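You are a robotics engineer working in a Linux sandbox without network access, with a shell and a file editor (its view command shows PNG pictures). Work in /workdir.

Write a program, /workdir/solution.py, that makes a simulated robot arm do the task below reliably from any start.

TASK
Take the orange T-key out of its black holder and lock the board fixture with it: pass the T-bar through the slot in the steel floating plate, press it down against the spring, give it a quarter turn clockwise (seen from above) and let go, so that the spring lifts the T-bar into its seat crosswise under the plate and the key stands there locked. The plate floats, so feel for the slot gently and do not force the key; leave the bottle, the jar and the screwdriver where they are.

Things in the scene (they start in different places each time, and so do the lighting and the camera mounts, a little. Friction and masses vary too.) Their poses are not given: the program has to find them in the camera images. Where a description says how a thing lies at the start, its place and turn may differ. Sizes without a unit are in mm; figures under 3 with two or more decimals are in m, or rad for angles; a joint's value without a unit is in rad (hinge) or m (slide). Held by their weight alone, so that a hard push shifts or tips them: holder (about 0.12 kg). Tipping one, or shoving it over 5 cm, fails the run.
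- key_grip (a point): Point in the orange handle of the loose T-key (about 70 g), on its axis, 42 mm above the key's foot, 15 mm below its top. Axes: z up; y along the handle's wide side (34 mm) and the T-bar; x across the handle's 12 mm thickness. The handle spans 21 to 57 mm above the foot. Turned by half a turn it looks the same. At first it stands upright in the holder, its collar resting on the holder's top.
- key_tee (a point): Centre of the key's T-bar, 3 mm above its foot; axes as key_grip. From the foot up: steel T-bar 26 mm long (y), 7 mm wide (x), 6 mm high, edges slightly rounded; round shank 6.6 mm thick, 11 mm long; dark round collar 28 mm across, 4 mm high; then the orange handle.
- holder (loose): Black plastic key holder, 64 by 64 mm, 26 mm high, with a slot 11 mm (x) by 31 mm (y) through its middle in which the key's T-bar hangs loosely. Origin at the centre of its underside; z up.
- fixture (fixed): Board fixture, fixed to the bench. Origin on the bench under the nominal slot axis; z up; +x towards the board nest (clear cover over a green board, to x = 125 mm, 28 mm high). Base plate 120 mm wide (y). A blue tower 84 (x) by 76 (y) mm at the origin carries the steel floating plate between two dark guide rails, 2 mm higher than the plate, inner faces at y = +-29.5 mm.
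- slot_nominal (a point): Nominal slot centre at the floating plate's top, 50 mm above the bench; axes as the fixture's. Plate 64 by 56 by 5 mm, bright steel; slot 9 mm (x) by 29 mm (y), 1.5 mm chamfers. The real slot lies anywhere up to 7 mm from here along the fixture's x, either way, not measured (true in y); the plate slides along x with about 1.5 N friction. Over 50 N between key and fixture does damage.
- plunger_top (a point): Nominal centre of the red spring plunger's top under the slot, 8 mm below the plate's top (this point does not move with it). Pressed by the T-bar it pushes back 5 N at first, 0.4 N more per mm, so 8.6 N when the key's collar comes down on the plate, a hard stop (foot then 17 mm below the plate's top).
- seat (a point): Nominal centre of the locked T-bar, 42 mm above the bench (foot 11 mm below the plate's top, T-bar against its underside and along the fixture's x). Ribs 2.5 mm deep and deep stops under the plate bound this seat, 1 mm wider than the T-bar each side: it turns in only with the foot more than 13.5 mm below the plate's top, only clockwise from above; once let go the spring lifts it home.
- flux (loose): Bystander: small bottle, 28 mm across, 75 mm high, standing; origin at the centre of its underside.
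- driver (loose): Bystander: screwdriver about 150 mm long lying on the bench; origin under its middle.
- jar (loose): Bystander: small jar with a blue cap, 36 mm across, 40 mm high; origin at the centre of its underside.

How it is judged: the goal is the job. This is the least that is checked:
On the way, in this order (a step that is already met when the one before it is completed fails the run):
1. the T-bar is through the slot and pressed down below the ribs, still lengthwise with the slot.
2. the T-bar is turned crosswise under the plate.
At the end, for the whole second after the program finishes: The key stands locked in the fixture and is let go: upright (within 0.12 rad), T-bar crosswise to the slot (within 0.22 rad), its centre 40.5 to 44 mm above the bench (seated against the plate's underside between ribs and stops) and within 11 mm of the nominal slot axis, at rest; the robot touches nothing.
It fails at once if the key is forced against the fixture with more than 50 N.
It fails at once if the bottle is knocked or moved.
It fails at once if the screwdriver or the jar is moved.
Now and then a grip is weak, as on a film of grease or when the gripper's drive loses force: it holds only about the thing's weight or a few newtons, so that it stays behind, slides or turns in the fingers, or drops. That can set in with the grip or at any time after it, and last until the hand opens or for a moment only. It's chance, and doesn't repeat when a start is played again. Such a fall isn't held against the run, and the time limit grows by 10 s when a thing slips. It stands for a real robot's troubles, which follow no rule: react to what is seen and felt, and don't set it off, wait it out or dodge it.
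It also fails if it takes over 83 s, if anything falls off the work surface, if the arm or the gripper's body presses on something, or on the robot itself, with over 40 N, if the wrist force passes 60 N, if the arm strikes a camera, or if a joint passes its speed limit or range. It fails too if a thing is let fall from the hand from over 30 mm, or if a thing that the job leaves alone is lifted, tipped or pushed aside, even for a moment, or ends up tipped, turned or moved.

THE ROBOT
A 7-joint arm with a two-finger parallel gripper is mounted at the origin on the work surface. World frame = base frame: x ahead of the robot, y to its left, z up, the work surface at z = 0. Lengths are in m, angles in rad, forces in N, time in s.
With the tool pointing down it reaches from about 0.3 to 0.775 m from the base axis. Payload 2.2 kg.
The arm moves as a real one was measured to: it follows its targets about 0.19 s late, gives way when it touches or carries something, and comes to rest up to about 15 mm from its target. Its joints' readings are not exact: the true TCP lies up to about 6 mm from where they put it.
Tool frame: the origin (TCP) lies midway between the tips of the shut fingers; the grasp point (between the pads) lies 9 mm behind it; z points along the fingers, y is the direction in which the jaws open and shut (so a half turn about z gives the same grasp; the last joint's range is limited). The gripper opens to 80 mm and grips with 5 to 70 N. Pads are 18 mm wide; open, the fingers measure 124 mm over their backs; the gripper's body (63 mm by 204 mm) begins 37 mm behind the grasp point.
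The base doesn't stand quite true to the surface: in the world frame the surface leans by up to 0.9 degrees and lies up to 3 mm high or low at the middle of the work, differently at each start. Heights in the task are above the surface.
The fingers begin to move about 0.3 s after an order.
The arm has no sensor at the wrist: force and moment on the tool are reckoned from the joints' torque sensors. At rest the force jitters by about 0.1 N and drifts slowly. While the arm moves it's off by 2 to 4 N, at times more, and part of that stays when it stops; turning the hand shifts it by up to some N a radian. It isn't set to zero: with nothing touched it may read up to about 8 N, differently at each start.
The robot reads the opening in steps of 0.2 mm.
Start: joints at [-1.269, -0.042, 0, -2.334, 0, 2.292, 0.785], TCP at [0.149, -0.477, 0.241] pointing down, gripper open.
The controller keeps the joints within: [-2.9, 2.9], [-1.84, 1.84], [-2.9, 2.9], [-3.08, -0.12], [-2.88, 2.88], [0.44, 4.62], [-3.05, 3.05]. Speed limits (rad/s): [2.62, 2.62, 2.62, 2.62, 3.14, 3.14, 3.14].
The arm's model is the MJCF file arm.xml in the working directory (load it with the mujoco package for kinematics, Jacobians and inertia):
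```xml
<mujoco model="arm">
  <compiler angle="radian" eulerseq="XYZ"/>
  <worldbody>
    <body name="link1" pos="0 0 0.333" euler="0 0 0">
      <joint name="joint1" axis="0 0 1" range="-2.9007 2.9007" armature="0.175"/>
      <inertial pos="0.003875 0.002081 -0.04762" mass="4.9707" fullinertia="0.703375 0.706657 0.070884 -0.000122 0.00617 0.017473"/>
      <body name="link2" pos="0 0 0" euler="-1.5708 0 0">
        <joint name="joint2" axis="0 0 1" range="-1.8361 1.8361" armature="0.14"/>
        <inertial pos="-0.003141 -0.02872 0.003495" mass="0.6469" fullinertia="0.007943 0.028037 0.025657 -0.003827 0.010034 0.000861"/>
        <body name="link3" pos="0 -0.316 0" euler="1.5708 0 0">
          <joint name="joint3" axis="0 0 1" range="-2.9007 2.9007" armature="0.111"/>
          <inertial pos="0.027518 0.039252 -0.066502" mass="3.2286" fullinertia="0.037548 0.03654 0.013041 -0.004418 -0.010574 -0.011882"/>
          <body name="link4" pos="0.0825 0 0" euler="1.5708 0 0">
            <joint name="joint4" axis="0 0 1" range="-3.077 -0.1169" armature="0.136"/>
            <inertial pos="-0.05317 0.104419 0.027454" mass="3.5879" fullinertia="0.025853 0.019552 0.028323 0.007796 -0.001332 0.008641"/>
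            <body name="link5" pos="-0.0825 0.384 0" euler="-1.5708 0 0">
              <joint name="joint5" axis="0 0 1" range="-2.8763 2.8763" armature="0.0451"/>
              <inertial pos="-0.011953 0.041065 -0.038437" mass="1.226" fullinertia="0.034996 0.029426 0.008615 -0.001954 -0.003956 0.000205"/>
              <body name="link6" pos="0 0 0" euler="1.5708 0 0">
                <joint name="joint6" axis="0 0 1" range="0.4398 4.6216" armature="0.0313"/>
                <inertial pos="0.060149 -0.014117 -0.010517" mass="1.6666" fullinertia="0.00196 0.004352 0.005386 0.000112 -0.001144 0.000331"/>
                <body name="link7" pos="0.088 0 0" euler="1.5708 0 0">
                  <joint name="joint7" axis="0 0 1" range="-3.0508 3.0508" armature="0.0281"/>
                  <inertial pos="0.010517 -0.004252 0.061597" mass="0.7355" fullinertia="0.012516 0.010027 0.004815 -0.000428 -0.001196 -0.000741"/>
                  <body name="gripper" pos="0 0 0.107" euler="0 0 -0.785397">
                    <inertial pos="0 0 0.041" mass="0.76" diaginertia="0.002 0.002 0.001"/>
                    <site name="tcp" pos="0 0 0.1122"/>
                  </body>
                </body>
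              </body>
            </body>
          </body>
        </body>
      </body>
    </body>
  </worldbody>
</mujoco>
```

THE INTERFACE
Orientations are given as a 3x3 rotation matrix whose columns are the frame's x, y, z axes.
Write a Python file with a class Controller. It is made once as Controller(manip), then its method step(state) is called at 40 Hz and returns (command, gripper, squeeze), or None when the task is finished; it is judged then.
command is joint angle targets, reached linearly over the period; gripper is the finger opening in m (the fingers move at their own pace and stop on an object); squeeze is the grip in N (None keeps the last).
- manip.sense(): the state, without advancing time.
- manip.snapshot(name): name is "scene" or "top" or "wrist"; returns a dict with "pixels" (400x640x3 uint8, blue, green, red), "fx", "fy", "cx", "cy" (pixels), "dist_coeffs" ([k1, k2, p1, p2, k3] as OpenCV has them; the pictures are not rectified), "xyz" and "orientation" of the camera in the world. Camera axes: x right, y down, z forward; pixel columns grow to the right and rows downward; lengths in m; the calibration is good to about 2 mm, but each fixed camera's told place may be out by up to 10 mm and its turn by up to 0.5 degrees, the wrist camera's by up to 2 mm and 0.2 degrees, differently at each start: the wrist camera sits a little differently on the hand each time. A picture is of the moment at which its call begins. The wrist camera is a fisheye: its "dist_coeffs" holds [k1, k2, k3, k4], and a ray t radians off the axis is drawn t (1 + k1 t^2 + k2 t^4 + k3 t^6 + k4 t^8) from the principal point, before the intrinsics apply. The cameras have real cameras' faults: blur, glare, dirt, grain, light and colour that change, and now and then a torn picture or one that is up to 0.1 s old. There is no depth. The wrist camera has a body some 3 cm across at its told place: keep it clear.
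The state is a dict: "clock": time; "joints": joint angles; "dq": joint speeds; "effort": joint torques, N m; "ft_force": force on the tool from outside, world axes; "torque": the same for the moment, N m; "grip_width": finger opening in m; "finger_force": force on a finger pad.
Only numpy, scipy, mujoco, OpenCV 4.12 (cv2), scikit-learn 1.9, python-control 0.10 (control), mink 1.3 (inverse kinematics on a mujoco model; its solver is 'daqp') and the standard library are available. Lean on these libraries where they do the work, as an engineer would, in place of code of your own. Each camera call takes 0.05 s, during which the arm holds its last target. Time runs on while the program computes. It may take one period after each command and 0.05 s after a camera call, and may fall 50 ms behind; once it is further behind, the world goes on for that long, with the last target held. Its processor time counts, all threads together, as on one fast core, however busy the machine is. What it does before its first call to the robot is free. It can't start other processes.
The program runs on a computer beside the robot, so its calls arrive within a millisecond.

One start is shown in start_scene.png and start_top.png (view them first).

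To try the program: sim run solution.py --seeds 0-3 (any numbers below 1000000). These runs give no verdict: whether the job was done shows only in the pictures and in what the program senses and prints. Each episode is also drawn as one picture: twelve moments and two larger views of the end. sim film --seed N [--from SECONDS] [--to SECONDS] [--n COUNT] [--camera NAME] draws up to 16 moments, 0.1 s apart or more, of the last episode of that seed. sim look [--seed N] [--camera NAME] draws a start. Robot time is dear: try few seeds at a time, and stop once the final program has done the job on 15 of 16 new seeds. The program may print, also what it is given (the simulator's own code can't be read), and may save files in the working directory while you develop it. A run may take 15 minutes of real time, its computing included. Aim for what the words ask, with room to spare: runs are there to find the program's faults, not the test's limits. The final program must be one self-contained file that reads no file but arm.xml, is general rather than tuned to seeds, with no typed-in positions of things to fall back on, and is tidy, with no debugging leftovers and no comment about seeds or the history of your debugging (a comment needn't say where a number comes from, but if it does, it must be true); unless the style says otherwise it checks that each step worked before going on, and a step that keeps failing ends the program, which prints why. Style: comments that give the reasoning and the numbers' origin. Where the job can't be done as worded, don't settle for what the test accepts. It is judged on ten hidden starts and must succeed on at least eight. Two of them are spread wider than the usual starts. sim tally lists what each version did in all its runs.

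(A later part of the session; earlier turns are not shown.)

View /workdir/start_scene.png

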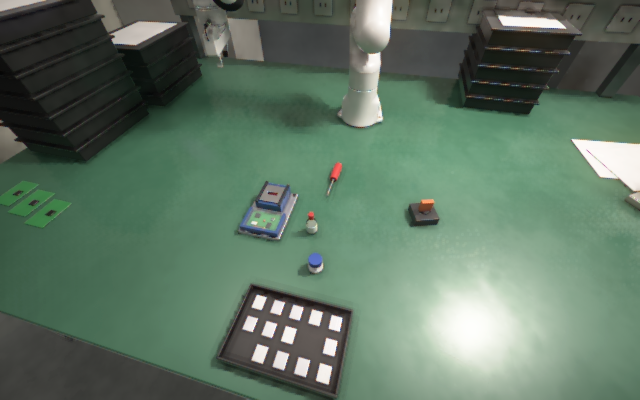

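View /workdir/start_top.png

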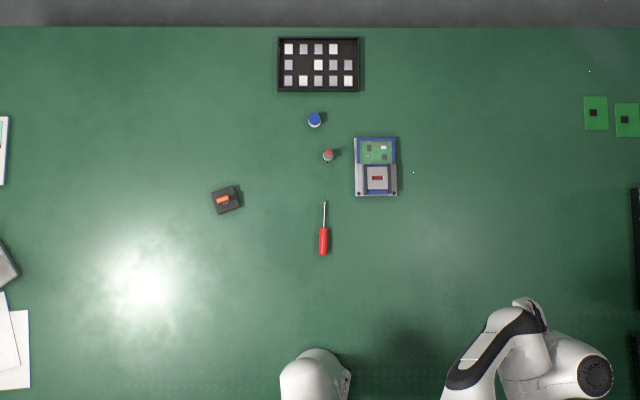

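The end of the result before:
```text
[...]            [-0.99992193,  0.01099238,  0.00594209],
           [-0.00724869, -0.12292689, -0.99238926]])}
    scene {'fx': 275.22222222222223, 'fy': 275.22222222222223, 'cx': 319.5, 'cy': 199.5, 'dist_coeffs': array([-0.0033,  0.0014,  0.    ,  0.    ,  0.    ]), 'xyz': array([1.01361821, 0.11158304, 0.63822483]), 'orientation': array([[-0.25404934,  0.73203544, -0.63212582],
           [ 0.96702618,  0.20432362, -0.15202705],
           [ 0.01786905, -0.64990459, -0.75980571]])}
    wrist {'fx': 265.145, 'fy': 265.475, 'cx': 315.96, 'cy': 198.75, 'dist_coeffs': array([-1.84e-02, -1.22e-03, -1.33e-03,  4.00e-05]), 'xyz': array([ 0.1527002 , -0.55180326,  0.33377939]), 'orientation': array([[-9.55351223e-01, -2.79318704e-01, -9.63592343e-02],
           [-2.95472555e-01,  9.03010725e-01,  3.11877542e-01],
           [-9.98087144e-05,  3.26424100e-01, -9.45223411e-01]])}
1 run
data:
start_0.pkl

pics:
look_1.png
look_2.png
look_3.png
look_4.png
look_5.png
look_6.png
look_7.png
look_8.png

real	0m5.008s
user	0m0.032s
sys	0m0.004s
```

```bash
cd /workdir; mkdir -p tops; for s in $(seq 10 45); do f=$(sim look --seed $s --camera top | cut -d' ' -f2); mv $f tops/t$s.png; done; python -c "
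import cv2,numpy as np
im=[cv2.imread(f'tops/t{i}.png')[70:290,170:470] for i in range(10,46)]
cv2.imwrite('m.png',np.vstack([np.hstack(im[i:i+6]) for i in range(0,36,6)]))
import pickle,mujoco
st,d=pickle.load(open('data/start_0.pkl','rb'))
m=mujoco.MjModel.from_xml_path('arm.xml');D=mujoco.MjData(m);D.qpos[:]=st['joints'];mujoco.mj_forward(m,D)
R=D.site_xmat[0].reshape(3,3);p=D.site_xpos[0];print(p,R)
for w in d['wrist']: print(R.T@(w['xyz']-p),R.T@w['orientation'])
"
```

View /workdir/m.png

```text
[ 0.14884029 -0.47772137  0.24194358] [[ 2.97404540e-01 -9.54751436e-01  4.85666214e-04]
 [-9.54750151e-01 -2.97404936e-01 -1.56615446e-03]
 [ 1.63972775e-03  2.09155548e-06 -9.99998656e-01]]
[ 0.07202824  0.01834726 -0.09171779] [[-2.02348860e-03 -9.44685030e-01 -3.27972713e-01]
 [ 9.99997948e-01 -1.87923081e-03 -7.56780124e-04]
 [ 9.85824277e-05 -3.27973571e-01  9.44686894e-01]]
[ 0.07202821  0.01834728 -0.09171769] [[-2.02351841e-03 -9.44684920e-01 -3.27973029e-01]
 [ 9.99997948e-01 -1.87928813e-03 -7.56705809e-04]
 [ 9.84927453e-05 -3.27973887e-01  9.44686784e-01]]
[ 0.07202821  0.01834722 -0.09171773] [[-2.02324577e-03 -9.44684955e-01 -3.27972929e-01]
 [ 9.99997948e-01 -1.87905952e-03 -7.56533061e-04]
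 [ 9.84047456e-05 -3.27973787e-01  9.44686819e-01]]
[ 0.07202819  0.01834736 -0.0917177 ] [[-2.02372906e-03 -9.44684914e-01 -3.27973044e-01]
 [ 9.99997947e-01 -1.87945741e-03 -7.56860532e-04]
 [ 9.85833613e-05 -3.27973902e-01  9.44686779e-01]]
```

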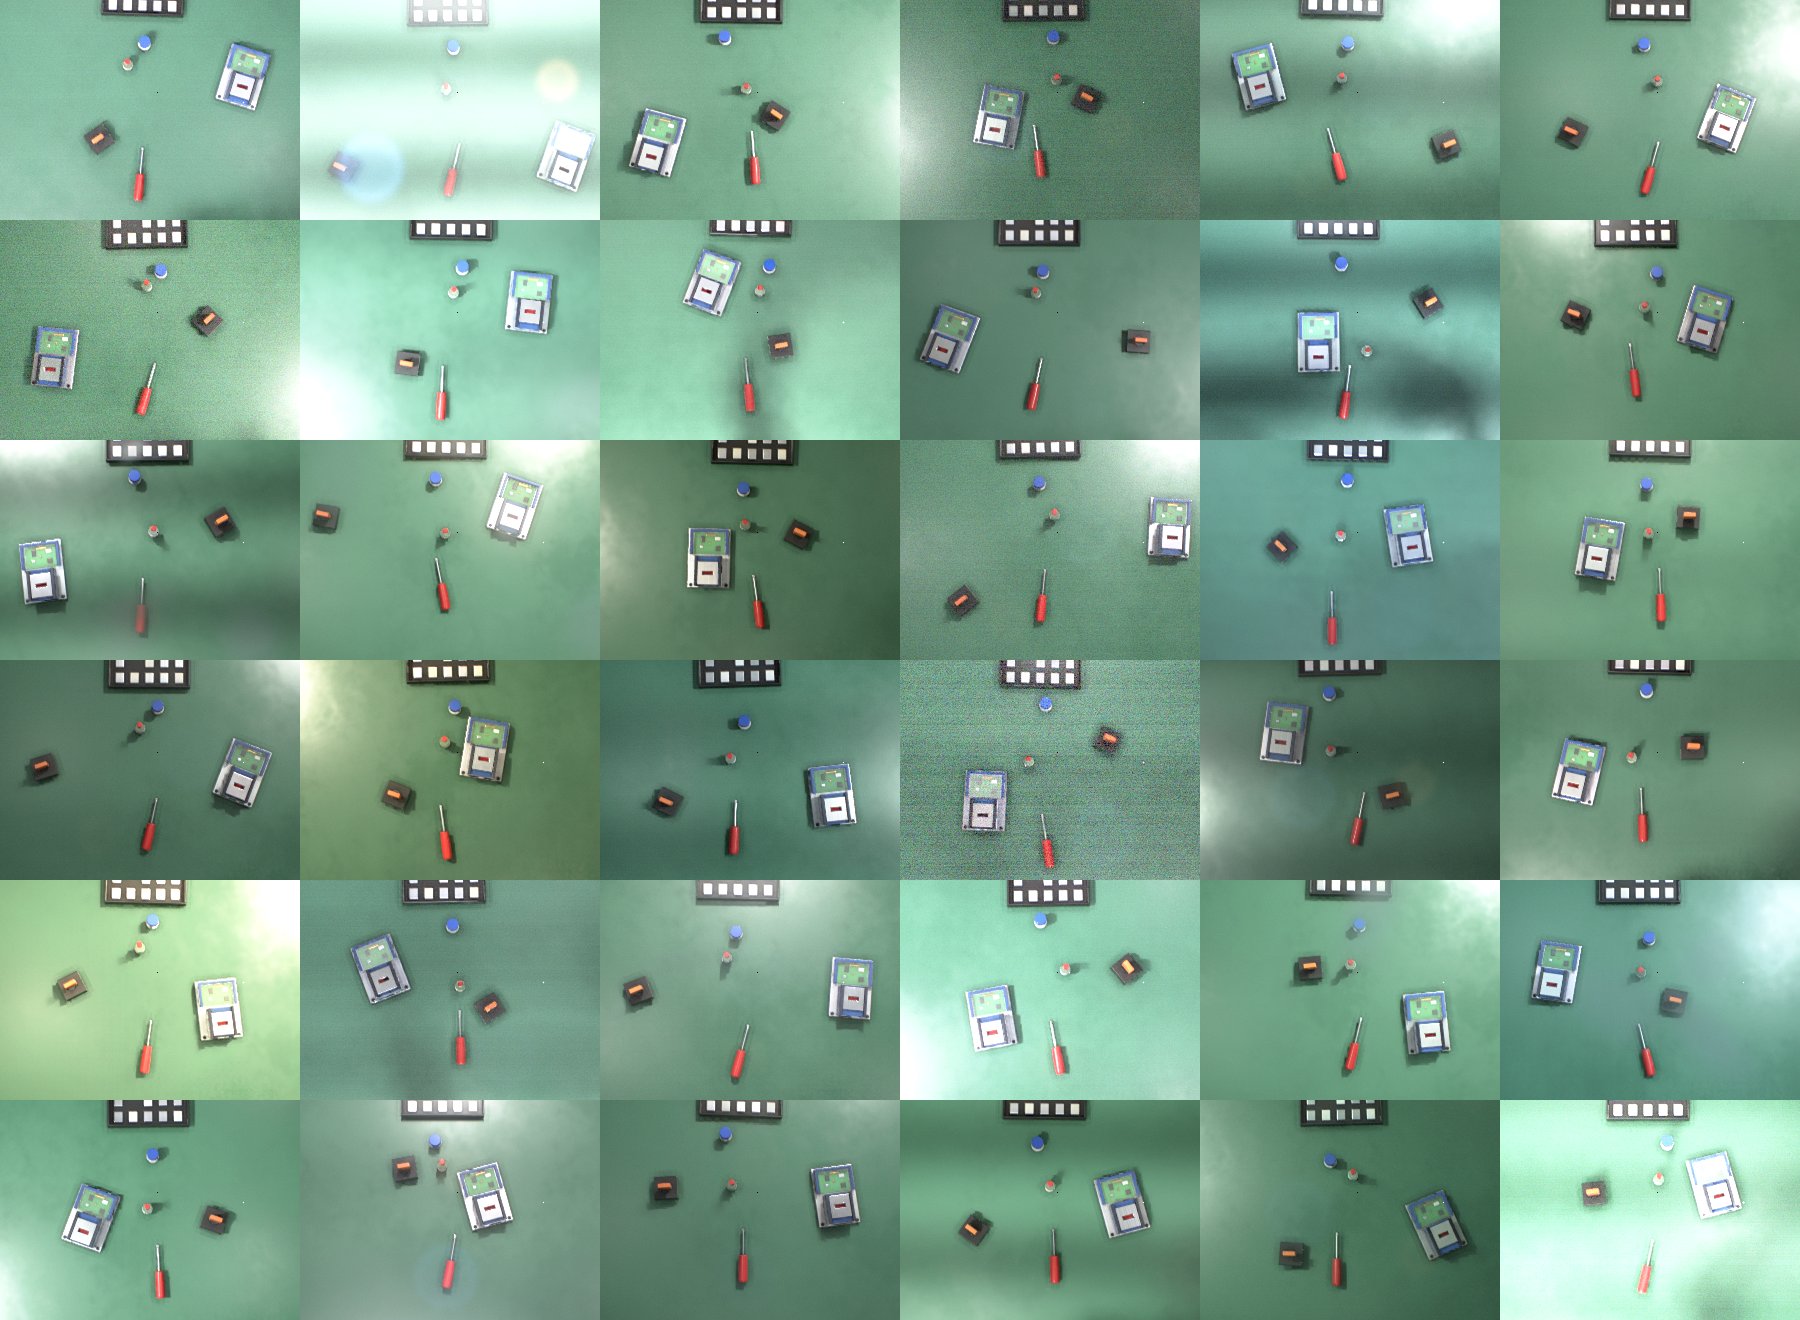

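```bash
cd /workdir; cat > dev/p1.py <<'E'
import numpy as np, pickle, mujoco, time, os, mink
from scipy.spatial.transform import Rotation as Rot
def down(yaw):
    c,s=np.cos(yaw),np.sin(yaw); return np.array([[c,s,0],[s,-c,0],[0,0,-1.]])
class Controller:
    def __init__(s,m):
        s.m=m; s.model=mujoco.MjModel.from_xml_path('arm.xml'); s.cfg=mink.Configuration(s.model)
        s.task=mink.FrameTask('tcp','site',1,1); s.post=mink.PostureTask(s.model,[0,0,.02,0,0,0,0]); s.post.set_target(np.zeros(7))
        s.g=s.run(); s.log=[]; s.pics=[]; s.w=.08; s.sq=40; s.bias=np.zeros(7); s.ki=0; s.hist=[]
    def ik(s,p,R):
        s.task.set_target(mink.SE3.from_rotation_and_translation(mink.SO3.from_matrix(R),p))
        for i in range(3):
            s.cfg.integrate_inplace(mink.solve_ik(s.cfg,[s.task,s.post],1,'daqp',1e-6),1)
        return s.cfg.q.copy()
    def step(s,st):
        s.st=st
        try: next(s.g)
        except StopIteration:
            pickle.dump((s.log,s.pics),open('data/ex1.pkl','wb')); return None
        q=s.ik(s.p,down(s.yaw)); s.hist.append(q)
        s.bias+=s.ki*.025*(s.hist[max(-9,-len(s.hist))]-st['joints'])
        s.log.append(dict(st,qref=q,cmd=q+s.bias,p=s.p.copy()))
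        return q+s.bias,s.w,s.sq
    def move(s,p,yaw,T):
        p0,y0=s.p.copy(),s.yaw; n=int(T*40)
        for i in range(1,n+1):
            u=i/n;u=u**3*(10-15*u+6*u*u); s.p=p0+u*(np.array(p)-p0); s.yaw=y0+u*(yaw-y0); yield
    def wait(s,T):
        for i in range(int(T*40)): yield
    def snap(s,n): s.pics.append((n,s.st,[s.m.snapshot('wrist') for _ in range(3)]))
    def run(s):
        s.cfg.update(s.st['joints']); T=s.cfg.get_transform_frame_to_world('tcp','site'); s.p=T.translation().copy(); R=T.rotation().as_matrix(); s.yaw=np.arctan2(R[1,0],R[0,0])
        c=s.m.snapshot('top')
        def bp(u,v,z):
            d=c['orientation']@[(u-c['cx'])/c['fx'],(v-c['cy'])/c['fy'],1]; return c['xyz']+d*(z-c['xyz'][2])/d[2]
        k=bp(222,200,.066); f=bp(377,178,.05); print(k,f)
        yield from s.move([f[0],f[1],.2],np.pi/2,3.5); yield from s.wait(1.5); s.snap('f200')
        s.ki=2; yield from s.wait(2); s.snap('f200i')
        for z in (.14,.1,.083):
            yield from s.move([f[0],f[1],z],np.pi/2,1); yield from s.wait(1); s.snap(f'f{z}')
        for d in ([.002,0,0],[0,.002,0],[0,0,.002],[0,0,0]):
            yield from s.move(np.array([f[0],f[1],.083])+d,np.pi/2,.3); yield from s.wait(1)
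        yield from s.move([f[0],f[1],.083],0,1.5); yield from s.wait(1); s.snap('fturn')
        yield from s.move([f[0],f[1],.16],np.pi/2,1.5)
        s.w=.04
        yield from s.move([k[0],k[1],.16],np.pi/2+.3,2); yield from s.wait(1); s.snap('k160')
        for z in (.12,.085):
            yield from s.move([k[0],k[1],z],np.pi/2+.3,1); yield from s.wait(1); s.snap(f'k{z}')
        s.w=0; yield from s.wait(1.5); s.snap('shut')
E
sim run dev/p1.py --seeds 0; python -c "import matplotlib; print(matplotlib.__version__)"
cat > dev/a1.py <<'E'
import pickle,numpy as np,mujoco,cv2
np.set_printoptions(precision=2,suppress=True,linewidth=200)
log,pics=pickle.load(open('data/ex1.pkl','rb'))
m=mujoco.MjModel.from_xml_path('arm.xml');D=mujoco.MjData(m)
def fk(q):
    D.qpos[:]=q;mujoco.mj_kinematics(m,D);return D.site_xpos[0].copy(),D.site_xmat[0].reshape(3,3).copy()
for n,st,w in pics:
    p,R=fk(st['joints']);print(n,p*1e3,1e3*R.T@(w[0]['xyz']-p),(R.T@w[0]['orientation'])[:,2]*1e3)
for l in log[::8]:
    print('%.2f'%l['clock'],l['p']*1e3,(fk(l['joints'])[0]-l['p'])*1e3,(l['joints']-l['cmd'])*1e3,l['ft_force'],l['grip_width'])
im=[w[0]['pixels'] for n,st,w in pics]
cv2.imwrite('m.png',np.vstack([np.hstack(im[i:i+3]) for i in (1,4,7)]))
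E
python dev/a1.py
```

View /workdir/m.png

```text
seed 0: ran (33.55 s)
  peaks (forces smoothed over 0.04 s; joint_speed as a share of its limit): {'wrist_N': 1.19, 'joint_speed': 0.61}
  printed:
    [0.48865913 0.23878736 0.066     ] [ 0.54612903 -0.18527139  0.05      ]
seed 0 drawn, picture: /workdir/pics/film_2_0.png
1 run
3.11.2
f200 [ 546.5  -183.91  200.95] [ 72.03  18.33 -91.7 ] [-328.02   -0.8   944.67]
f200i [ 546.32 -185.37  199.93] [ 72.06  18.32 -91.67] [-327.98   -0.85  944.68]
f0.14 [ 548.06 -185.96  137.81] [ 72.    18.32 -91.71] [-328.01   -0.8   944.67]
f0.1 [ 546.81 -185.56   99.65] [ 72.03  18.33 -91.71] [-328.01   -0.8   944.67]
f0.083 [ 547.23 -185.66   82.88] [ 72.    18.31 -91.69] [-328.04   -0.83  944.66]
fturn [ 546.36 -184.25   82.95] [ 72.03  18.37 -91.75] [-327.96   -0.79  944.69]
k160 [490.97 238.12 158.4 ] [ 71.99  18.36 -91.74] [-328.01   -0.75  944.67]
k0.12 [490.16 240.08 116.98] [ 71.99  18.34 -91.72] [-328.04   -0.75  944.66]
k0.085 [489.13 239.14  84.66] [ 72.04  18.33 -91.74] [-328.05   -0.71  944.66]
shut [489.43 239.29  84.51] [ 72.02  18.31 -91.69] [-328.04   -0.8   944.66]
0.00 [ 148.84 -477.72  241.94] [-0. -0.  0.] [-0.22 -0.78  0.22 -1.36  0.01  2.22  0.  ] [ 2.62  3.17 -5.19] 0.080598
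0.25 [ 149.8  -477.02  241.84] [-0.94 -0.71  0.11] [-2.43  0.14  0.2   0.04  0.01  1.8   4.52] [ 2.56  3.01 -5.18] 0.080598
0.45 [ 154.72 -473.39  241.32] [-4.78 -4.01  0.63] [-11.82   4.78   0.24   7.12   0.03  -0.59  28.03] [ 2.05  2.12 -5.43] 0.07999200000000001
0.65 [ 165.84 -465.21  240.15] [-10.18 -10.33   1.76] [-27.05  14.6    0.96  22.17  -0.04  -5.95  63.62] [ 2.3   3.11 -4.99] 0.07999200000000001
0.85 [ 184.21 -451.69  238.21] [-16.41 -18.36   2.39] [-46.46  28.5    2.14  41.26  -0.01 -14.15 100.88] [ 2.25  3.04 -4.7 ] 0.07999200000000001
1.05 [ 209.93 -432.75  235.49] [-23.   -24.96   1.36] [-67.47  40.48   3.56  54.55   0.01 -24.69 138.23] [ 0.82  3.3  -6.55] 0.07999200000000001
1.25 [ 242.27 -408.95  232.08] [-28.99 -29.65   2.  ] [-87.53  39.6    5.38  56.79  -0.01 -34.49 172.18] [-0.28  1.84 -4.65] 0.07999200000000001
1.45 [ 279.89 -381.26  228.11] [-33.61 -33.     3.15] [-103.98   27.84    7.2    46.34   -0.    -35.66  199.99] [-0.85  2.43 -6.21] 0.07999200000000001
1.65 [ 320.97 -351.01  223.77] [-36.84 -34.44   4.02] [-113.95    9.16    8.59   26.9     0.04  -33.34  220.51] [-0.15  3.43 -7.87] 0.07999200000000001
1.85 [ 363.43 -319.76  219.29] [-39.61 -32.84   7.02] [-115.77  -22.08    9.59   -2.18    0.05  -31.09  233.09] [-2.36  0.66 -5.98] 0.07999200000000001
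2.05 [ 405.06 -289.12  214.89] [-42.82 -27.98   8.95] [-109.15  -58.33   10.18  -42.74    0.02  -20.01  236.88] [-2.55 -0.33 -6.03] 0.07999200000000001
2.25 [ 443.72 -260.65  210.81] [-43.69 -23.29   9.03] [-96.36 -79.85  10.29 -72.55   0.02  -9.31 229.97] [-4.42 -1.43 -5.34] 0.07999200000000001
2.45 [ 477.53 -235.77  207.24] [-40.09 -19.71   9.16] [-80.33 -84.69  10.31 -82.78   0.02  -2.36 211.1 ] [-3.37 -1.9  -5.77] 0.07999200000000001
2.65 [ 505.   -215.54  204.34] [-33.61 -15.5    8.18] [-62.78 -78.52  10.31 -82.3    0.03   6.62 181.71] [-2.66 -3.67 -6.71] 0.07999200000000001
2.85 [ 525.24 -200.65  202.21] [-25.48 -10.71   6.39] [-45.75 -65.18  10.33 -73.46  -0.01  15.54 143.87] [-2.43 -5.35 -6.31] 0.07999200000000001
3.05 [ 538.11 -191.17  200.85] [-16.71  -5.92   4.46] [-30.62 -48.2   10.32 -58.37   0.01  22.29 102.04] [ 0.81 -4.37 -7.07] 0.07999200000000001
3.25 [ 544.42 -186.53  200.18] [-8.55 -1.81  2.7 ] [-18.53 -30.87  10.37 -40.7    0.01  26.    62.23] [-1.02 -5.26 -4.85] 0.07999200000000001
3.45 [ 546.09 -185.3   200.  ] [-2.5   0.93  1.46] [-10.5  -17.31  10.36 -25.72   0.06  27.06  31.73] [-2.76 -5.01 -5.49] 0.07999200000000001
3.65 [ 546.13 -185.27  200.  ] [-0.01  1.53  0.83] [ -8.13 -10.94  10.37 -18.58   0.    27.01  17.52] [-2.41 -4.69 -6.83] 0.07999200000000001
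3.85 [ 546.13 -185.27  200.  ] [0.31 1.38 0.88] [ -8.15 -10.22  10.32 -17.51  -0.02  26.98  14.37] [-2.47 -5.06 -6.67] 0.07999200000000001
4.05 [ 546.13 -185.27  200.  ] [0.39 1.41 0.94] [ -8.12 -10.26  10.37 -17.41   0.04  27.06  13.79] [-2.55 -4.71 -6.73] 0.07999200000000001
4.25 [ 546.13 -185.27  200.  ] [0.37 1.38 0.94] [ -8.15 -10.23  10.35 -17.37   0.03  26.96  13.65] [-2.31 -4.7  -6.64] 0.07999200000000001
4.45 [ 546.13 -185.27  200.  ] [0.38 1.38 0.98] [ -8.12 -10.31  10.33 -17.4   -0.02  27.02  13.63] [-2.42 -4.71 -6.82] 0.07999200000000001
4.65 [ 546.13 -185.27  200.  ] [0.36 1.37 0.92] [ -8.16 -10.23  10.34 -17.43  -0.    27.03  13.65] [-2.36 -4.75 -6.76] 0.07999200000000001
4.85 [ 546.13 -185.27  200.  ] [0.38 1.36 0.96] [ -8.16 -10.27  10.34 -17.38  -0.04  27.03  13.63] [-2.45 -4.84 -6.75] 0.07999200000000001
5.05 [ 546.13 -185.27  200.  ] [0.37 1.36 0.95] [ -8.56 -10.77  10.84 -18.26   0.03  28.37  14.32] [-2.51 -4.81 -6.76] 0.07999200000000001
5.40 [ 546.13 -185.27  200.  ] [0.37 1.36 0.93] [-11.81 -14.63  14.96 -24.83   0.01  38.57  18.54] [-2.44 -4.77 -6.78] 0.07999200000000001
5.60 [ 546.13 -185.27  200.  ] [0.02 1.03 0.74] [-14.42 -15.95  17.63 -26.5    0.06  39.47  18.18] [-2.37 -5.02 -6.6 ] 0.07999200000000001
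5.80 [ 546.13 -185.27  200.  ] [-0.05  0.34  0.43] [-14.54 -14.74  16.99 -24.38   0.02  36.33  16.3 ] [-1.86 -5.11 -6.75] 0.07999200000000001
6.00 [ 546.13 -185.27  200.  ] [0.15 0.03 0.11] [-13.47 -12.8   15.68 -21.74  -0.    33.71  14.86] [-1.13 -5.07 -6.68] 0.07999200000000001
6.20 [ 546.13 -185.27  200.  ] [ 0.31  0.03 -0.1 ] [-12.33 -11.31  14.74 -19.93   0.07  32.22  14.14] [-0.99 -4.76 -6.97] 0.07999200000000001
6.40 [ 546.13 -185.27  200.  ] [ 0.28  0.02 -0.15] [-11.69 -10.63  14.17 -19.04   0.04  31.33  13.75] [-0.9  -4.82 -6.99] 0.07999200000000001
6.60 [ 546.13 -185.27  200.  ] [ 0.23 -0.06 -0.11] [-11.5  -10.33  13.85 -18.58   0.03  30.96  13.58] [-0.97 -4.8  -6.83] 0.07999200000000001
6.80 [ 546.13 -185.27  200.  ] [ 0.15 -0.07 -0.15] [-11.46 -10.06  13.77 -18.37   0.02  30.8   13.55] [-1.16 -4.5  -6.88] 0.07999200000000001
7.00 [ 546.13 -185.27  200.  ] [ 0.17 -0.07 -0.13] [-11.41  -9.77  13.73 -18.04   0.05  30.76  13.45] [-1.19 -4.39 -6.95] 0.07999200000000001
7.20 [ 546.13 -185.27  199.99] [ 0.19 -0.1  -0.07] [-11.36  -9.56  13.65 -17.72   0.06  30.71  13.39] [-1.21 -4.38 -6.96] 0.07999200000000001
7.55 [ 546.13 -185.27  195.26] [ 0.16 -0.04  4.59] [-11.31 -16.77  13.69 -14.43   0.01  20.02  13.38] [-1.14 -4.38 -6.86] 0.07999200000000001
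7.75 [ 546.13 -185.27  178.31] [-0.48  0.15 18.68] [-11.28 -40.01  13.61  -3.99   0.05 -19.46  13.29] [-0.08 -4.18 -6.62] 0.07999200000000001
7.95 [ 546.13 -185.27  156.51] [-2.23  0.74 27.27] [-11.23 -56.41  13.54   8.73   0.05 -71.44  13.26] [-1.95 -5.14 -5.47] 0.07999200000000001
8.15 [ 546.13 -185.27  142.43] [ 0.2  -0.15 18.6 ] [-11.18 -39.32  13.37  17.1    0.07 -69.11  13.19] [-1.04 -5.27 -5.7 ] 0.07999200000000001
8.35 [ 546.13 -185.27  140.  ] [ 1.01 -0.52  0.77] [-11.12  -3.28  13.08  19.46   0.08 -38.99  13.08] [-1.37 -6.3  -5.71] 0.07999200000000001
8.55 [ 546.13 -185.27  140.  ] [ 1.64 -0.7  -4.4 ] [-11.07  12.78  12.98  23.84   0.08 -28.48  13.05] [-1.17 -4.64 -5.42] 0.07999200000000001
8.75 [ 546.13 -185.27  140.  ] [ 2.8  -1.04 -3.95] [-10.89  19.6   12.83  30.27   0.07 -25.91  13.  ] [-1.1  -4.95 -5.95] 0.07999200000000001
8.95 [ 546.13 -185.27  140.  ] [ 3.32 -1.23 -3.72] [-10.77  26.3   12.64  36.59   0.12 -24.64  12.95] [-1.54 -5.1  -5.69] 0.07999200000000001
9.15 [ 546.13 -185.27  140.  ] [ 3.02 -1.08 -3.48] [-10.63  31.12  12.56  40.29   0.07 -23.41  12.87] [-1.57 -5.21 -5.81] 0.07999200000000001
9.35 [ 546.13 -185.27  139.99] [ 1.93 -0.69 -2.18] [-10.53  30.44  12.45  39.65   0.07 -23.27  12.84] [-0.55 -5.1  -5.37] 0.07999200000000001
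9.70 [ 546.13 -185.27  136.84] [ 0.44 -0.22  2.65] [-10.45  18.27  12.26  34.9    0.12 -29.75  12.81] [-1.24 -6.45 -6.04] 0.07999200000000001
9.90 [ 546.13 -185.27  125.54] [-0.47  0.08 12.53] [-10.33  -4.11  12.1   31.1    0.1  -46.49  12.73] [-1.12 -6.55 -4.52] 0.07999200000000001
10.10 [ 546.13 -185.27  111.01] [-3.11  1.02 21.4 ] [-10.17 -35.96  11.97  13.54   0.14 -56.41  12.7 ] [-0.95 -4.39 -3.54] 0.07999200000000001
10.30 [ 546.13 -185.27  101.62] [-4.4   1.39 16.98] [-10.11 -41.71  11.79  -0.96   0.07 -45.99  12.6 ] [-0.09 -5.62 -5.27] 0.07999200000000001
10.50 [ 546.13 -185.27  100.  ] [-5.22  1.72  3.58] [ -9.99 -23.45  11.72  -9.58   0.09 -21.8   12.54] [-1.48 -4.08 -6.37] 0.07999200000000001
10.70 [ 546.13 -185.27  100.  ] [-5.51  1.83 -2.29] [ -9.83 -15.14  11.56 -16.44   0.09  -9.86  12.49] [-0.58 -5.15 -5.28] 0.07999200000000001
10.90 [ 546.13 -185.27  100.  ] [-2.87  0.94 -0.8 ] [ -9.75 -16.06  11.47 -16.62   0.16  -5.71  12.46] [-1.27 -4.53 -5.07] 0.07999200000000001
11.10 [ 546.13 -185.27  100.  ] [-0.7   0.16  0.5 ] [ -9.66 -17.09  11.27 -15.61   0.19  -1.46  12.38] [-1.52 -5.34 -6.81] 0.07999200000000001
11.30 [ 546.13 -185.27  100.  ] [ 0.26 -0.11  0.25] [ -9.54 -15.84  11.22 -14.91   0.16   2.71  12.36] [-2.6  -5.4  -7.21] 0.07999200000000001
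11.50 [ 546.13 -185.27  100.  ] [ 0.68 -0.29 -0.35] [ -9.39 -13.78  11.   -14.45   0.17   6.96  12.26] [-2.54 -5.19 -7.51] 0.07999200000000001
11.85 [ 546.13 -185.27   98.66] [ 0.94 -0.39  0.73] [ -9.31 -14.89  10.88 -14.28   0.18   8.46  12.19] [-2.05 -5.07 -7.21] 0.07999200000000001
12.05 [ 546.13 -185.27   93.86] [ 0.64 -0.26  4.7 ] [ -9.17 -23.28  10.76 -15.71   0.19   2.7   12.12] [-1.77 -5.41 -7.41] 0.07999200000000001
12.25 [ 546.13 -185.27   87.68] [-0.54  0.12  7.11] [ -9.04 -30.14  10.58 -16.76   0.16  -8.24  12.15] [-1.89 -4.26 -5.99] 0.07999200000000001
12.45 [ 546.13 -185.27   83.69] [-1.75  0.57  5.16] [ -8.91 -27.74  10.47 -14.39   0.21 -19.49  12.06] [-1.63 -4.54 -6.25] 0.07999200000000001
12.65 [ 546.13 -185.27   83.  ] [-1.57  0.5   1.04] [ -8.78 -18.61  10.32  -9.78   0.15 -22.35  11.97] [-0.4  -4.38 -5.97] 0.07999200000000001
12.85 [ 546.13 -185.27   83.  ] [-0.56  0.15 -0.7 ] [ -8.67 -13.08  10.17  -6.62   0.22 -20.29  11.95] [ 0.02 -4.15 -5.7 ] 0.07999200000000001
13.05 [ 546.13 -185.27   83.  ] [ 0.25 -0.12 -0.49] [ -8.55 -11.64  10.05  -4.67   0.14 -19.32  11.87] [ 0.29 -5.16 -5.5 ] 0.07999200000000001
13.25 [ 546.13 -185.27   83.  ] [ 0.74 -0.28 -0.29] [ -8.45 -10.46   9.93  -2.77   0.19 -18.91  11.8 ] [-0.3  -5.25 -5.62] 0.07999200000000001
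13.45 [ 546.13 -185.27   83.  ] [ 0.96 -0.37 -0.21] [ -8.3   -9.27   9.75  -0.89   0.15 -19.01  11.79] [-1.26 -5.2  -5.41] 0.07999200000000001
13.65 [ 546.14 -185.27   83.  ] [ 1.09 -0.39 -0.12] [ -8.19  -8.18   9.64   1.04   0.25 -19.49  11.71] [-1.26 -5.43 -5.57] 0.07999200000000001
14.00 [ 547.92 -185.27   83.  ] [-0.67 -0.42 -0.11] [ -9.08 -10.68   9.49  -3.55   0.19 -17.3   10.66] [-1.13 -5.25 -5.46] 0.07999200000000001
14.20 [ 548.13 -185.27   83.  ] [-0.77 -0.18 -0.11] [ -8.74 -10.63   9.35  -3.66   0.21 -17.07  10.3 ] [-1.29 -5.29 -5.47] 0.07999200000000001
14.40 [ 548.13 -185.27   83.  ] [-0.71  0.08 -0.12] [ -8.28 -11.12   9.2   -4.71   0.18 -16.59   9.73] [-1.37 -5.48 -5.39] 0.07999200000000001
14.60 [ 548.13 -185.27   83.  ] [-0.68  0.08 -0.1 ] [ -8.19 -11.61   9.06  -5.66   0.24 -16.08   9.27] [-1.44 -5.46 -5.36] 0.07999200000000001
14.80 [ 548.13 -185.27   83.  ] [-0.67  0.08 -0.1 ] [ -8.14 -12.07   8.93  -6.66   0.22 -15.5    8.77] [-1.45 -5.55 -5.49] 0.07999200000000001
15.00 [ 548.13 -185.27   83.  ] [-0.55  0.03 -0.01] [ -8.03 -12.53   8.73  -7.32   0.19 -15.     8.31] [-1.51 -5.44 -5.59] 0.07999200000000001
15.20 [ 547.44 -184.58   83.  ] [ 0.35 -0.68  0.12] [ -8.7  -11.05   8.66  -4.32   0.24 -16.     7.03] [-1.84 -5.82 -5.07] 0.07999200000000001
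15.40 [ 546.13 -183.27   83.  ] [ 1.78 -1.72  0.15] [ -9.52  -7.75   8.48   1.72   0.2  -18.38   5.  ] [-1.92 -6.03 -5.62] 0.07999200000000001
15.60 [ 546.13 -183.27   83.  ] [ 2.03 -0.93  0.13] [ -8.18  -6.35   8.33   4.29   0.27 -19.3    3.82] [-1.79 -6.47 -5.85] 0.07999200000000001
15.80 [ 546.13 -183.27   83.  ] [ 2.13 -0.75  0.16] [ -7.77  -4.63   8.24   7.57   0.25 -20.46   2.39] [-1.1  -5.91 -5.99] 0.07999200000000001
16.00 [ 546.13 -183.27   83.  ] [ 2.1  -0.77  0.16] [ -7.68  -2.93   8.06  10.71   0.23 -21.61   1.05] [-1.13 -5.76 -5.95] 0.07999200000000001
16.20 [ 546.13 -183.27   83.  ] [ 2.13 -0.79  0.17] [ -7.54  -1.2    7.89  13.97   0.25 -22.76  -0.3 ] [-1.14 -5.81 -6.01] 0.07999200000000001
16.40 [ 546.13 -183.28   83.01] [ 2.07 -0.72  0.12] [ -7.4    0.49   7.8   16.99   0.3  -23.97  -1.63] [-1.33 -5.86 -6.1 ] 0.07999200000000001
16.60 [ 546.13 -185.06   84.79] [ 1.53  1.19 -2.06] [ -4.4    4.86   7.63  17.06   0.27 -20.77  -0.07] [-0.55 -5.21 -6.25] 0.07999200000000001
16.80 [ 546.13 -185.27   85.  ] [ 1.47  1.22 -2.29] [ -3.37   7.45   7.16  19.18   0.25 -20.54  -0.6 ] [-0.72 -5.14 -6.86] 0.07999200000000001
17.00 [ 546.13 -185.27   85.  ] [ 1.33  0.76 -2.28] [ -1.88  10.35   5.88  21.12   0.26 -19.73  -0.59] [-0.33 -5.91 -6.5 ] 0.07999200000000001
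17.20 [ 546.13 -185.27   85.  ] [ 1.2   0.46 -2.31] [ -0.47  13.29   4.67  22.97   0.23 -18.92  -0.67] [-0.57 -5.44 -6.21] 0.07999200000000001
17.40 [ 546.13 -185.27   85.  ] [ 1.13  0.26 -2.3 ] [  0.97  16.19   3.44  24.87   0.34 -18.12  -0.72] [-0.55 -5.95 -6.35] 0.07999200000000001
17.60 [ 546.13 -185.27   85.  ] [ 1.07  0.14 -2.3 ] [  2.38  19.08   2.25  26.74   0.24 -17.37  -0.79] [-0.88 -6.38 -6.86] 0.07999200000000001
17.80 [ 546.13 -185.27   84.31] [ 1.08  0.13 -1.6 ] [  3.84  20.47   1.2   28.47   0.29 -17.86  -0.87] [-1.04 -6.1  -6.83] 0.07999200000000001
18.00 [ 546.13 -185.27   83.  ] [ 1.07  0.07 -0.25] [  5.23  20.26   0.1   30.02   0.3  -19.75  -0.87] [-0.8  -6.08 -6.8 ] 0.07999200000000001
18.20 [ 546.13 -185.27   83.  ] [ 1.05  0.05 -0.25] [  6.65  21.63  -0.97  31.72   0.29 -20.28  -0.93] [-0.8  -6.12 -6.95] 0.07999200000000001
18.40 [ 546.13 -185.27   83.  ] [ 0.84  0.07 -0.41] [  7.97  22.77  -2.03  32.92   0.35 -21.04  -1.01] [-0.65 -6.69 -6.82] 0.07999200000000001
18.60 [ 546.13 -185.27   83.  ] [ 0.42 -0.19 -0.48] [  8.58  23.42  -3.09  33.41   0.32 -21.77  -1.08] [-0.45 -6.68 -6.21] 0.07999200000000001
18.80 [ 546.13 -185.27   83.  ] [ 0.09 -0.37 -0.26] [  9.11  23.14  -4.16  33.33   0.32 -22.51  -1.15] [-1.03 -6.11 -6.66] 0.07999200000000001
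19.00 [ 546.13 -185.27   83.  ] [-0.12 -0.42 -0.05] [  9.78  22.51  -5.2   32.78   0.32 -22.7   -1.27] [-0.5  -6.79 -6.68] 0.07999200000000001
19.20 [ 546.13 -185.27   83.  ] [-0.21 -0.44  0.04] [ 10.56  22.06  -6.28  32.29   0.37 -22.48 -43.06] [-0.3  -6.37 -6.63] 0.07999200000000001
19.40 [ 546.13 -185.27   83.  ] [-0.44 -0.99  0.02] [  10.16   21.88   -7.35   31.95    0.31  -22.27 -185.2 ] [-1.81 -6.29 -7.24] 0.07999200000000001
19.60 [ 546.13 -185.27   83.  ] [-0.43 -1.15  0.05] [  10.21   21.77   -8.41   31.8     0.36  -21.88 -339.84] [-1.22 -3.31 -6.07] 0.07999200000000001
19.80 [ 546.13 -185.27   83.  ] [-0.34 -1.18  0.09] [  10.48   21.65   -9.45   31.67    0.38  -21.28 -430.62] [-2.24 -3.49 -5.83] 0.07999200000000001
20.00 [ 546.13 -185.27   83.  ] [-0.31 -1.23  0.1 ] [  10.74   21.6   -10.54   31.62    0.3   -20.85 -414.29] [-3.62 -0.47 -5.98] 0.07999200000000001
20.20 [ 546.13 -185.27   83.  ] [-0.34 -1.17  0.06] [  11.03   21.52  -11.52   31.41    0.37  -20.57 -295.9 ] [-3.48  0.16 -6.44] 0.07999200000000001
20.40 [ 546.13 -185.27   83.  ] [-0.33 -0.91  0.02] [  11.28   21.41  -12.03   31.13    0.35  -20.32 -135.22] [-2.72  0.14 -5.09] 0.07999200000000001
20.60 [ 546.13 -185.27   83.  ] [-0.27 -0.45 -0.07] [ 11.58  21.39 -12.04  30.76   0.38 -20.01 -37.29] [-1.74  1.71 -5.86] 0.07999200000000001
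20.80 [ 546.13 -185.27   83.  ] [-0.22 -0.33 -0.06] [ 11.92  21.32 -12.4   30.56   0.32 -19.75  -9.17] [-1.83  1.92 -6.04] 0.07999200000000001
21.00 [ 546.13 -185.27   83.  ] [-0.09 -0.06 -0.  ] [ 12.19  21.14 -12.35  30.36   0.35 -19.48   3.25] [-2.1   1.95 -5.9 ] 0.07999200000000001
21.20 [ 546.13 -185.27   83.  ] [ 0.15  0.62 -0.01] [ 12.49  21.08 -11.28  30.16   0.4  -19.2   15.6 ] [-2.59  1.87 -5.43] 0.07999200000000001
21.40 [ 546.13 -185.27   83.  ] [ 0.23  1.   -0.05] [ 12.76  21.02 -10.34  29.86   0.39 -18.97  24.91] [-2.45  2.15 -4.88] 0.07999200000000001
21.75 [ 546.13 -185.27   83.39] [ 0.26  1.   -0.42] [ 13.07  21.77  -9.97  29.75   0.34 -17.89  27.95] [-2.24  2.82 -6.57] 0.07999200000000001
21.95 [ 546.13 -185.27   88.51] [ 0.34  0.99 -5.29] [ 13.36  32.36  -9.55  30.61   0.4   -7.64 117.47] [-3.01  2.16 -6.37] 0.07999200000000001
22.15 [ 546.13 -185.27  101.11] [  1.8    0.43 -14.22] [ 13.62  53.82  -9.25  32.42   0.41  19.75 268.33] [-2.94  0.97 -6.52] 0.07999200000000001
22.35 [ 546.13 -185.27  119.1 ] [  4.6   -0.49 -21.49] [ 13.92  73.67  -8.84  30.51   0.44  62.32 396.59] [-3.55  0.03 -5.39] 0.07999200000000001
22.55 [ 546.13 -185.27  137.74] [  4.15  -0.39 -22.12] [ 14.07  77.44  -8.42  27.97   0.4   73.83 436.21] [-3.48 -3.07 -7.49] 0.07999200000000001
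22.75 [ 546.13 -185.27  152.03] [  2.04  -0.19 -14.96] [ 13.36  61.65  -8.07  24.     0.38  60.69 364.93] [-2.03 -2.43 -6.08] 0.07999200000000001
22.95 [ 546.13 -185.27  158.98] [-0.03  0.06 -5.  ] [ 12.4   37.75  -7.71  20.1    0.43  39.84 214.24] [-1.47 -5.23 -5.05] 0.07999200000000001
23.15 [ 546.13 -185.26  160.  ] [-1.26  0.42  1.56] [11.91 20.06 -7.3  16.87  0.36 24.97 72.4 ] [-0.85 -4.97 -7.39] 0.07999200000000001
23.35 [ 545.44 -180.21  160.  ] [-1.14 -4.4   1.88] [ 3.56 20.71 -6.85 21.92  0.43 19.54 14.35] [-1.37 -4.2  -6.48] 0.07999200000000001
23.55 [ 542.22 -156.45  160.  ] [  1.33 -25.75   0.59] [-35.34  42.75  -3.46  54.08   0.42   6.36 -23.66] [-0.62 -5.84 -5.64] 0.07373
23.75 [ 535.78 -108.94  160.  ] [  5.9  -53.72  -2.41] [-93.4   78.86   2.31 101.09   0.4  -18.6  -79.15] [-1.38 -5.98 -6.89] 0.054338000000000004
23.95 [526.63 -41.41 160.  ] [ 10.7  -71.72  -2.97] [-141.29   97.69    8.2   127.98    0.35  -49.59 -112.22] [-1.49 -6.26 -7.35] 0.040602
24.15 [516.05  36.69 160.  ] [ 13.26 -77.43  -1.44] [-166.93   83.62   14.04  109.96    0.38  -52.58 -123.1 ] [ 0.07 -5.14 -5.39] 0.039996000000000004
24.35 [505.67 113.23 160.  ] [  9.59 -73.41   0.08] [-165.46   44.34   18.91   56.38    0.44  -34.92 -114.95] [ 1.46 -5.47 -6.3 ] 0.039996000000000004
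24.55 [497.1  176.48 160.  ] [  2.88 -61.24   1.97] [-139.09    2.66   23.52    2.82    0.41  -17.66  -90.64] [ 0.2  -2.91 -5.45] 0.039996000000000004
24.75 [491.46 218.11 160.  ] [ -6.47 -43.11   3.66] [-97.49 -33.01  27.24 -42.07   0.43  -0.82 -58.67] [-1.64 -3.92 -7.36] 0.039996000000000004
24.95 [489.   236.31 160.  ] [ -9.58 -22.09   7.47] [-50.69 -54.48  23.6  -58.36   0.44  11.51 -30.59] [-0.62 -5.11 -6.02] 0.039996000000000004
25.15 [488.66 238.79 160.  ] [-5.64 -6.24  5.54] [-18.82 -45.05  16.21 -46.48   0.41  22.08 -15.89] [ 0.4  -4.48 -6.77] 0.039996000000000004
25.35 [488.66 238.79 160.  ] [ 0.13 -2.82  0.45] [-12.68 -25.97  10.05 -33.29   0.47  32.87 -15.52] [-0.17 -4.7  -6.66] 0.039996000000000004
25.55 [488.66 238.79 160.  ] [ 3.26 -1.99 -2.36] [-11.6  -11.86   5.75 -24.29   0.42  41.22 -16.2 ] [-0.35 -5.94 -4.78] 0.039996000000000004
25.75 [488.66 238.79 160.  ] [ 3.51 -1.64 -2.13] [-10.1   -6.6    2.45 -18.37   0.49  38.89 -16.96] [-0.04 -5.88 -4.03] 0.039996000000000004
25.95 [488.66 238.79 160.  ] [ 3.   -0.99 -1.53] [ -7.09  -3.81  -0.82 -13.96   0.51  35.28 -17.71] [ 0.16 -6.25 -3.96] 0.039996000000000004
26.15 [488.66 238.79 159.99] [ 2.32 -0.66 -1.59] [ -3.95  -1.    -4.09 -11.4    0.46  33.6  -18.47] [ 0.24 -6.27 -3.91] 0.039996000000000004
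26.50 [488.66 238.79 156.84] [ 1.85 -0.42  1.45] [ -1.46  -4.37  -6.66  -8.31   0.44  25.68 -19.17] [-0.46 -6.67 -4.58] 0.039996000000000004
26.70 [488.66 238.79 145.54] [ 1.41  0.15 12.37] [  0.8  -24.35  -8.14  -2.9    0.48  -0.51 -19.91] [-0.72 -6.66 -5.12] 0.039996000000000004
26.90 [488.66 238.79 131.01] [-0.87 -0.22 20.06] [  3.1  -43.53  -9.21   3.1    0.48 -40.72 -19.75] [-0.35 -6.67 -5.44] 0.039996000000000004
27.10 [488.66 238.79 121.62] [-1.99 -0.47 14.93] [  5.42 -37.49 -10.66   8.45   0.52 -57.77 -19.18] [ 1.92 -5.47 -6.58] 0.039996000000000004
27.30 [488.66 238.79 120.  ] [-0.7   0.29  2.5 ] [  7.71 -10.68 -12.2   13.64   0.51 -40.03 -18.5 ] [ 1.27 -5.82 -7.91] 0.039996000000000004
27.50 [488.66 238.79 120.  ] [ 0.44  0.96 -2.56] [  9.98   4.76 -13.71  18.92   0.5  -30.46 -17.74] [ 0.64 -5.04 -5.4 ] 0.039996000000000004
27.70 [488.66 238.79 120.  ] [ 1.5   1.65 -2.17] [ 12.35   9.46 -15.15  23.83   0.51 -28.33 -17.04] [-0.1  -5.04 -5.76] 0.039996000000000004
27.90 [488.66 238.79 120.  ] [ 1.8   1.77 -2.3 ] [ 14.59  14.07 -16.74  27.36   0.57 -25.99 -16.48] [-0.76 -5.11 -5.67] 0.039996000000000004
28.10 [488.66 238.79 120.  ] [ 1.6   1.59 -2.74] [ 16.29  18.67 -17.9   29.61   0.57 -23.57 -16.02] [-0.76 -5.37 -5.36] 0.039996000000000004
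28.30 [488.66 238.79 119.99] [ 1.5   1.29 -3.02] [ 16.08  23.21 -17.67  31.98   0.57 -21.79 -15.44] [-0.88 -5.15 -5.8 ] 0.039996000000000004
28.65 [488.66 238.79 117.24] [ 1.49  0.92 -0.28] [ 14.66  21.32 -16.78  34.38   0.58 -26.5  -14.97] [ 0.36 -5.16 -5.62] 0.039996000000000004
28.85 [488.66 238.79 107.35] [0.86 0.6  8.84] [ 14.61   2.45 -16.62  32.55   0.57 -42.02 -14.5 ] [-0.26 -4.   -6.23] 0.039996000000000004
29.05 [488.66 238.79  94.63] [-1.69 -0.75 17.76] [ 14.35 -27.86 -16.45  16.79   0.57 -52.39 -14.07] [ 0.09 -5.71 -6.14] 0.039996000000000004
29.25 [488.66 238.79  86.42] [-3.64 -1.57 16.17] [ 14.39 -39.69 -16.18   0.8    0.57 -45.17 -13.56] [ 0.4  -6.62 -6.46] 0.039996000000000004
29.45 [488.66 238.79  85.  ] [-4.65 -2.13  5.03] [ 14.29 -25.42 -16.09  -7.6    0.58 -24.16 -13.08] [ 0.5  -5.98 -6.85] 0.039996000000000004
29.65 [488.66 238.79  85.  ] [-5.37 -2.5  -1.16] [ 14.13 -17.08 -15.91 -15.09   0.56 -11.5  -12.53] [-0.26 -5.63 -7.55] 0.039996000000000004
29.85 [488.66 238.79  85.  ] [-3.29 -1.51 -0.67] [ 14.03 -17.13 -15.79 -16.01   0.6   -7.73 -12.05] [ 0.15 -4.66 -6.31] 0.039996000000000004
30.05 [488.66 238.79  85.  ] [-1.05 -0.39  0.36] [ 14.   -17.49 -15.66 -14.58   0.58  -3.87 -11.51] [ 0.29 -5.55 -5.87] 0.039996000000000004
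30.25 [488.66 238.79  85.  ] [0.02 0.17 0.17] [ 13.99 -15.99 -15.52 -13.41   0.62  -0.09 -11.05] [ 0.15 -4.97 -5.55] 0.039996000000000004
30.45 [488.66 238.79  85.  ] [ 0.47  0.35 -0.34] [ 13.9  -13.93 -15.41 -12.8    0.67   3.75 -10.58] [ 1.04 -5.22 -5.81] 0.039996000000000004
30.80 [488.66 238.79  85.  ] [ 0.71  0.48 -0.55] [ 13.89 -12.31 -15.3  -12.46   0.61   7.56 -10.09] [ 1.05 -5.34 -5.39] 0.039996000000000004
31.00 [488.66 238.79  85.  ] [ 0.77  0.54 -0.48] [ 13.86 -11.77 -15.16 -12.97   0.59  11.37  -9.68] [ 0.99 -5.43 -5.15] 0.033734
31.20 [488.66 238.79  85.  ] [ 0.75  0.48 -0.52] [ 13.8  -11.16 -15.08 -13.73   0.59  15.23  -9.14] [ 1.06 -5.39 -5.15] 0.014342
31.40 [488.66 238.79  85.  ] [ 0.74  0.49 -0.53] [ 13.78 -10.57 -14.98 -14.36   0.61  18.99  -8.67] [ 1.07 -5.41 -5.17] 0.000606
31.60 [488.66 238.79  85.  ] [ 0.77  0.52 -0.49] [ 13.79 -10.04 -14.89 -14.96   0.66  22.83  -8.14] [ 1.05 -5.42 -5.22] 0.000404
31.80 [488.66 238.79  85.  ] [ 0.75  0.49 -0.52] [ 13.7   -9.44 -14.75 -15.67   0.63  26.67  -7.66] [ 1.02 -5.46 -5.11] 0.000404
32.00 [488.66 238.79  85.  ] [ 0.7   0.54 -0.53] [ 13.71  -8.85 -14.56 -16.35   0.66  30.4   -7.12] [ 1.13 -5.35 -5.2 ] 0.000404
```

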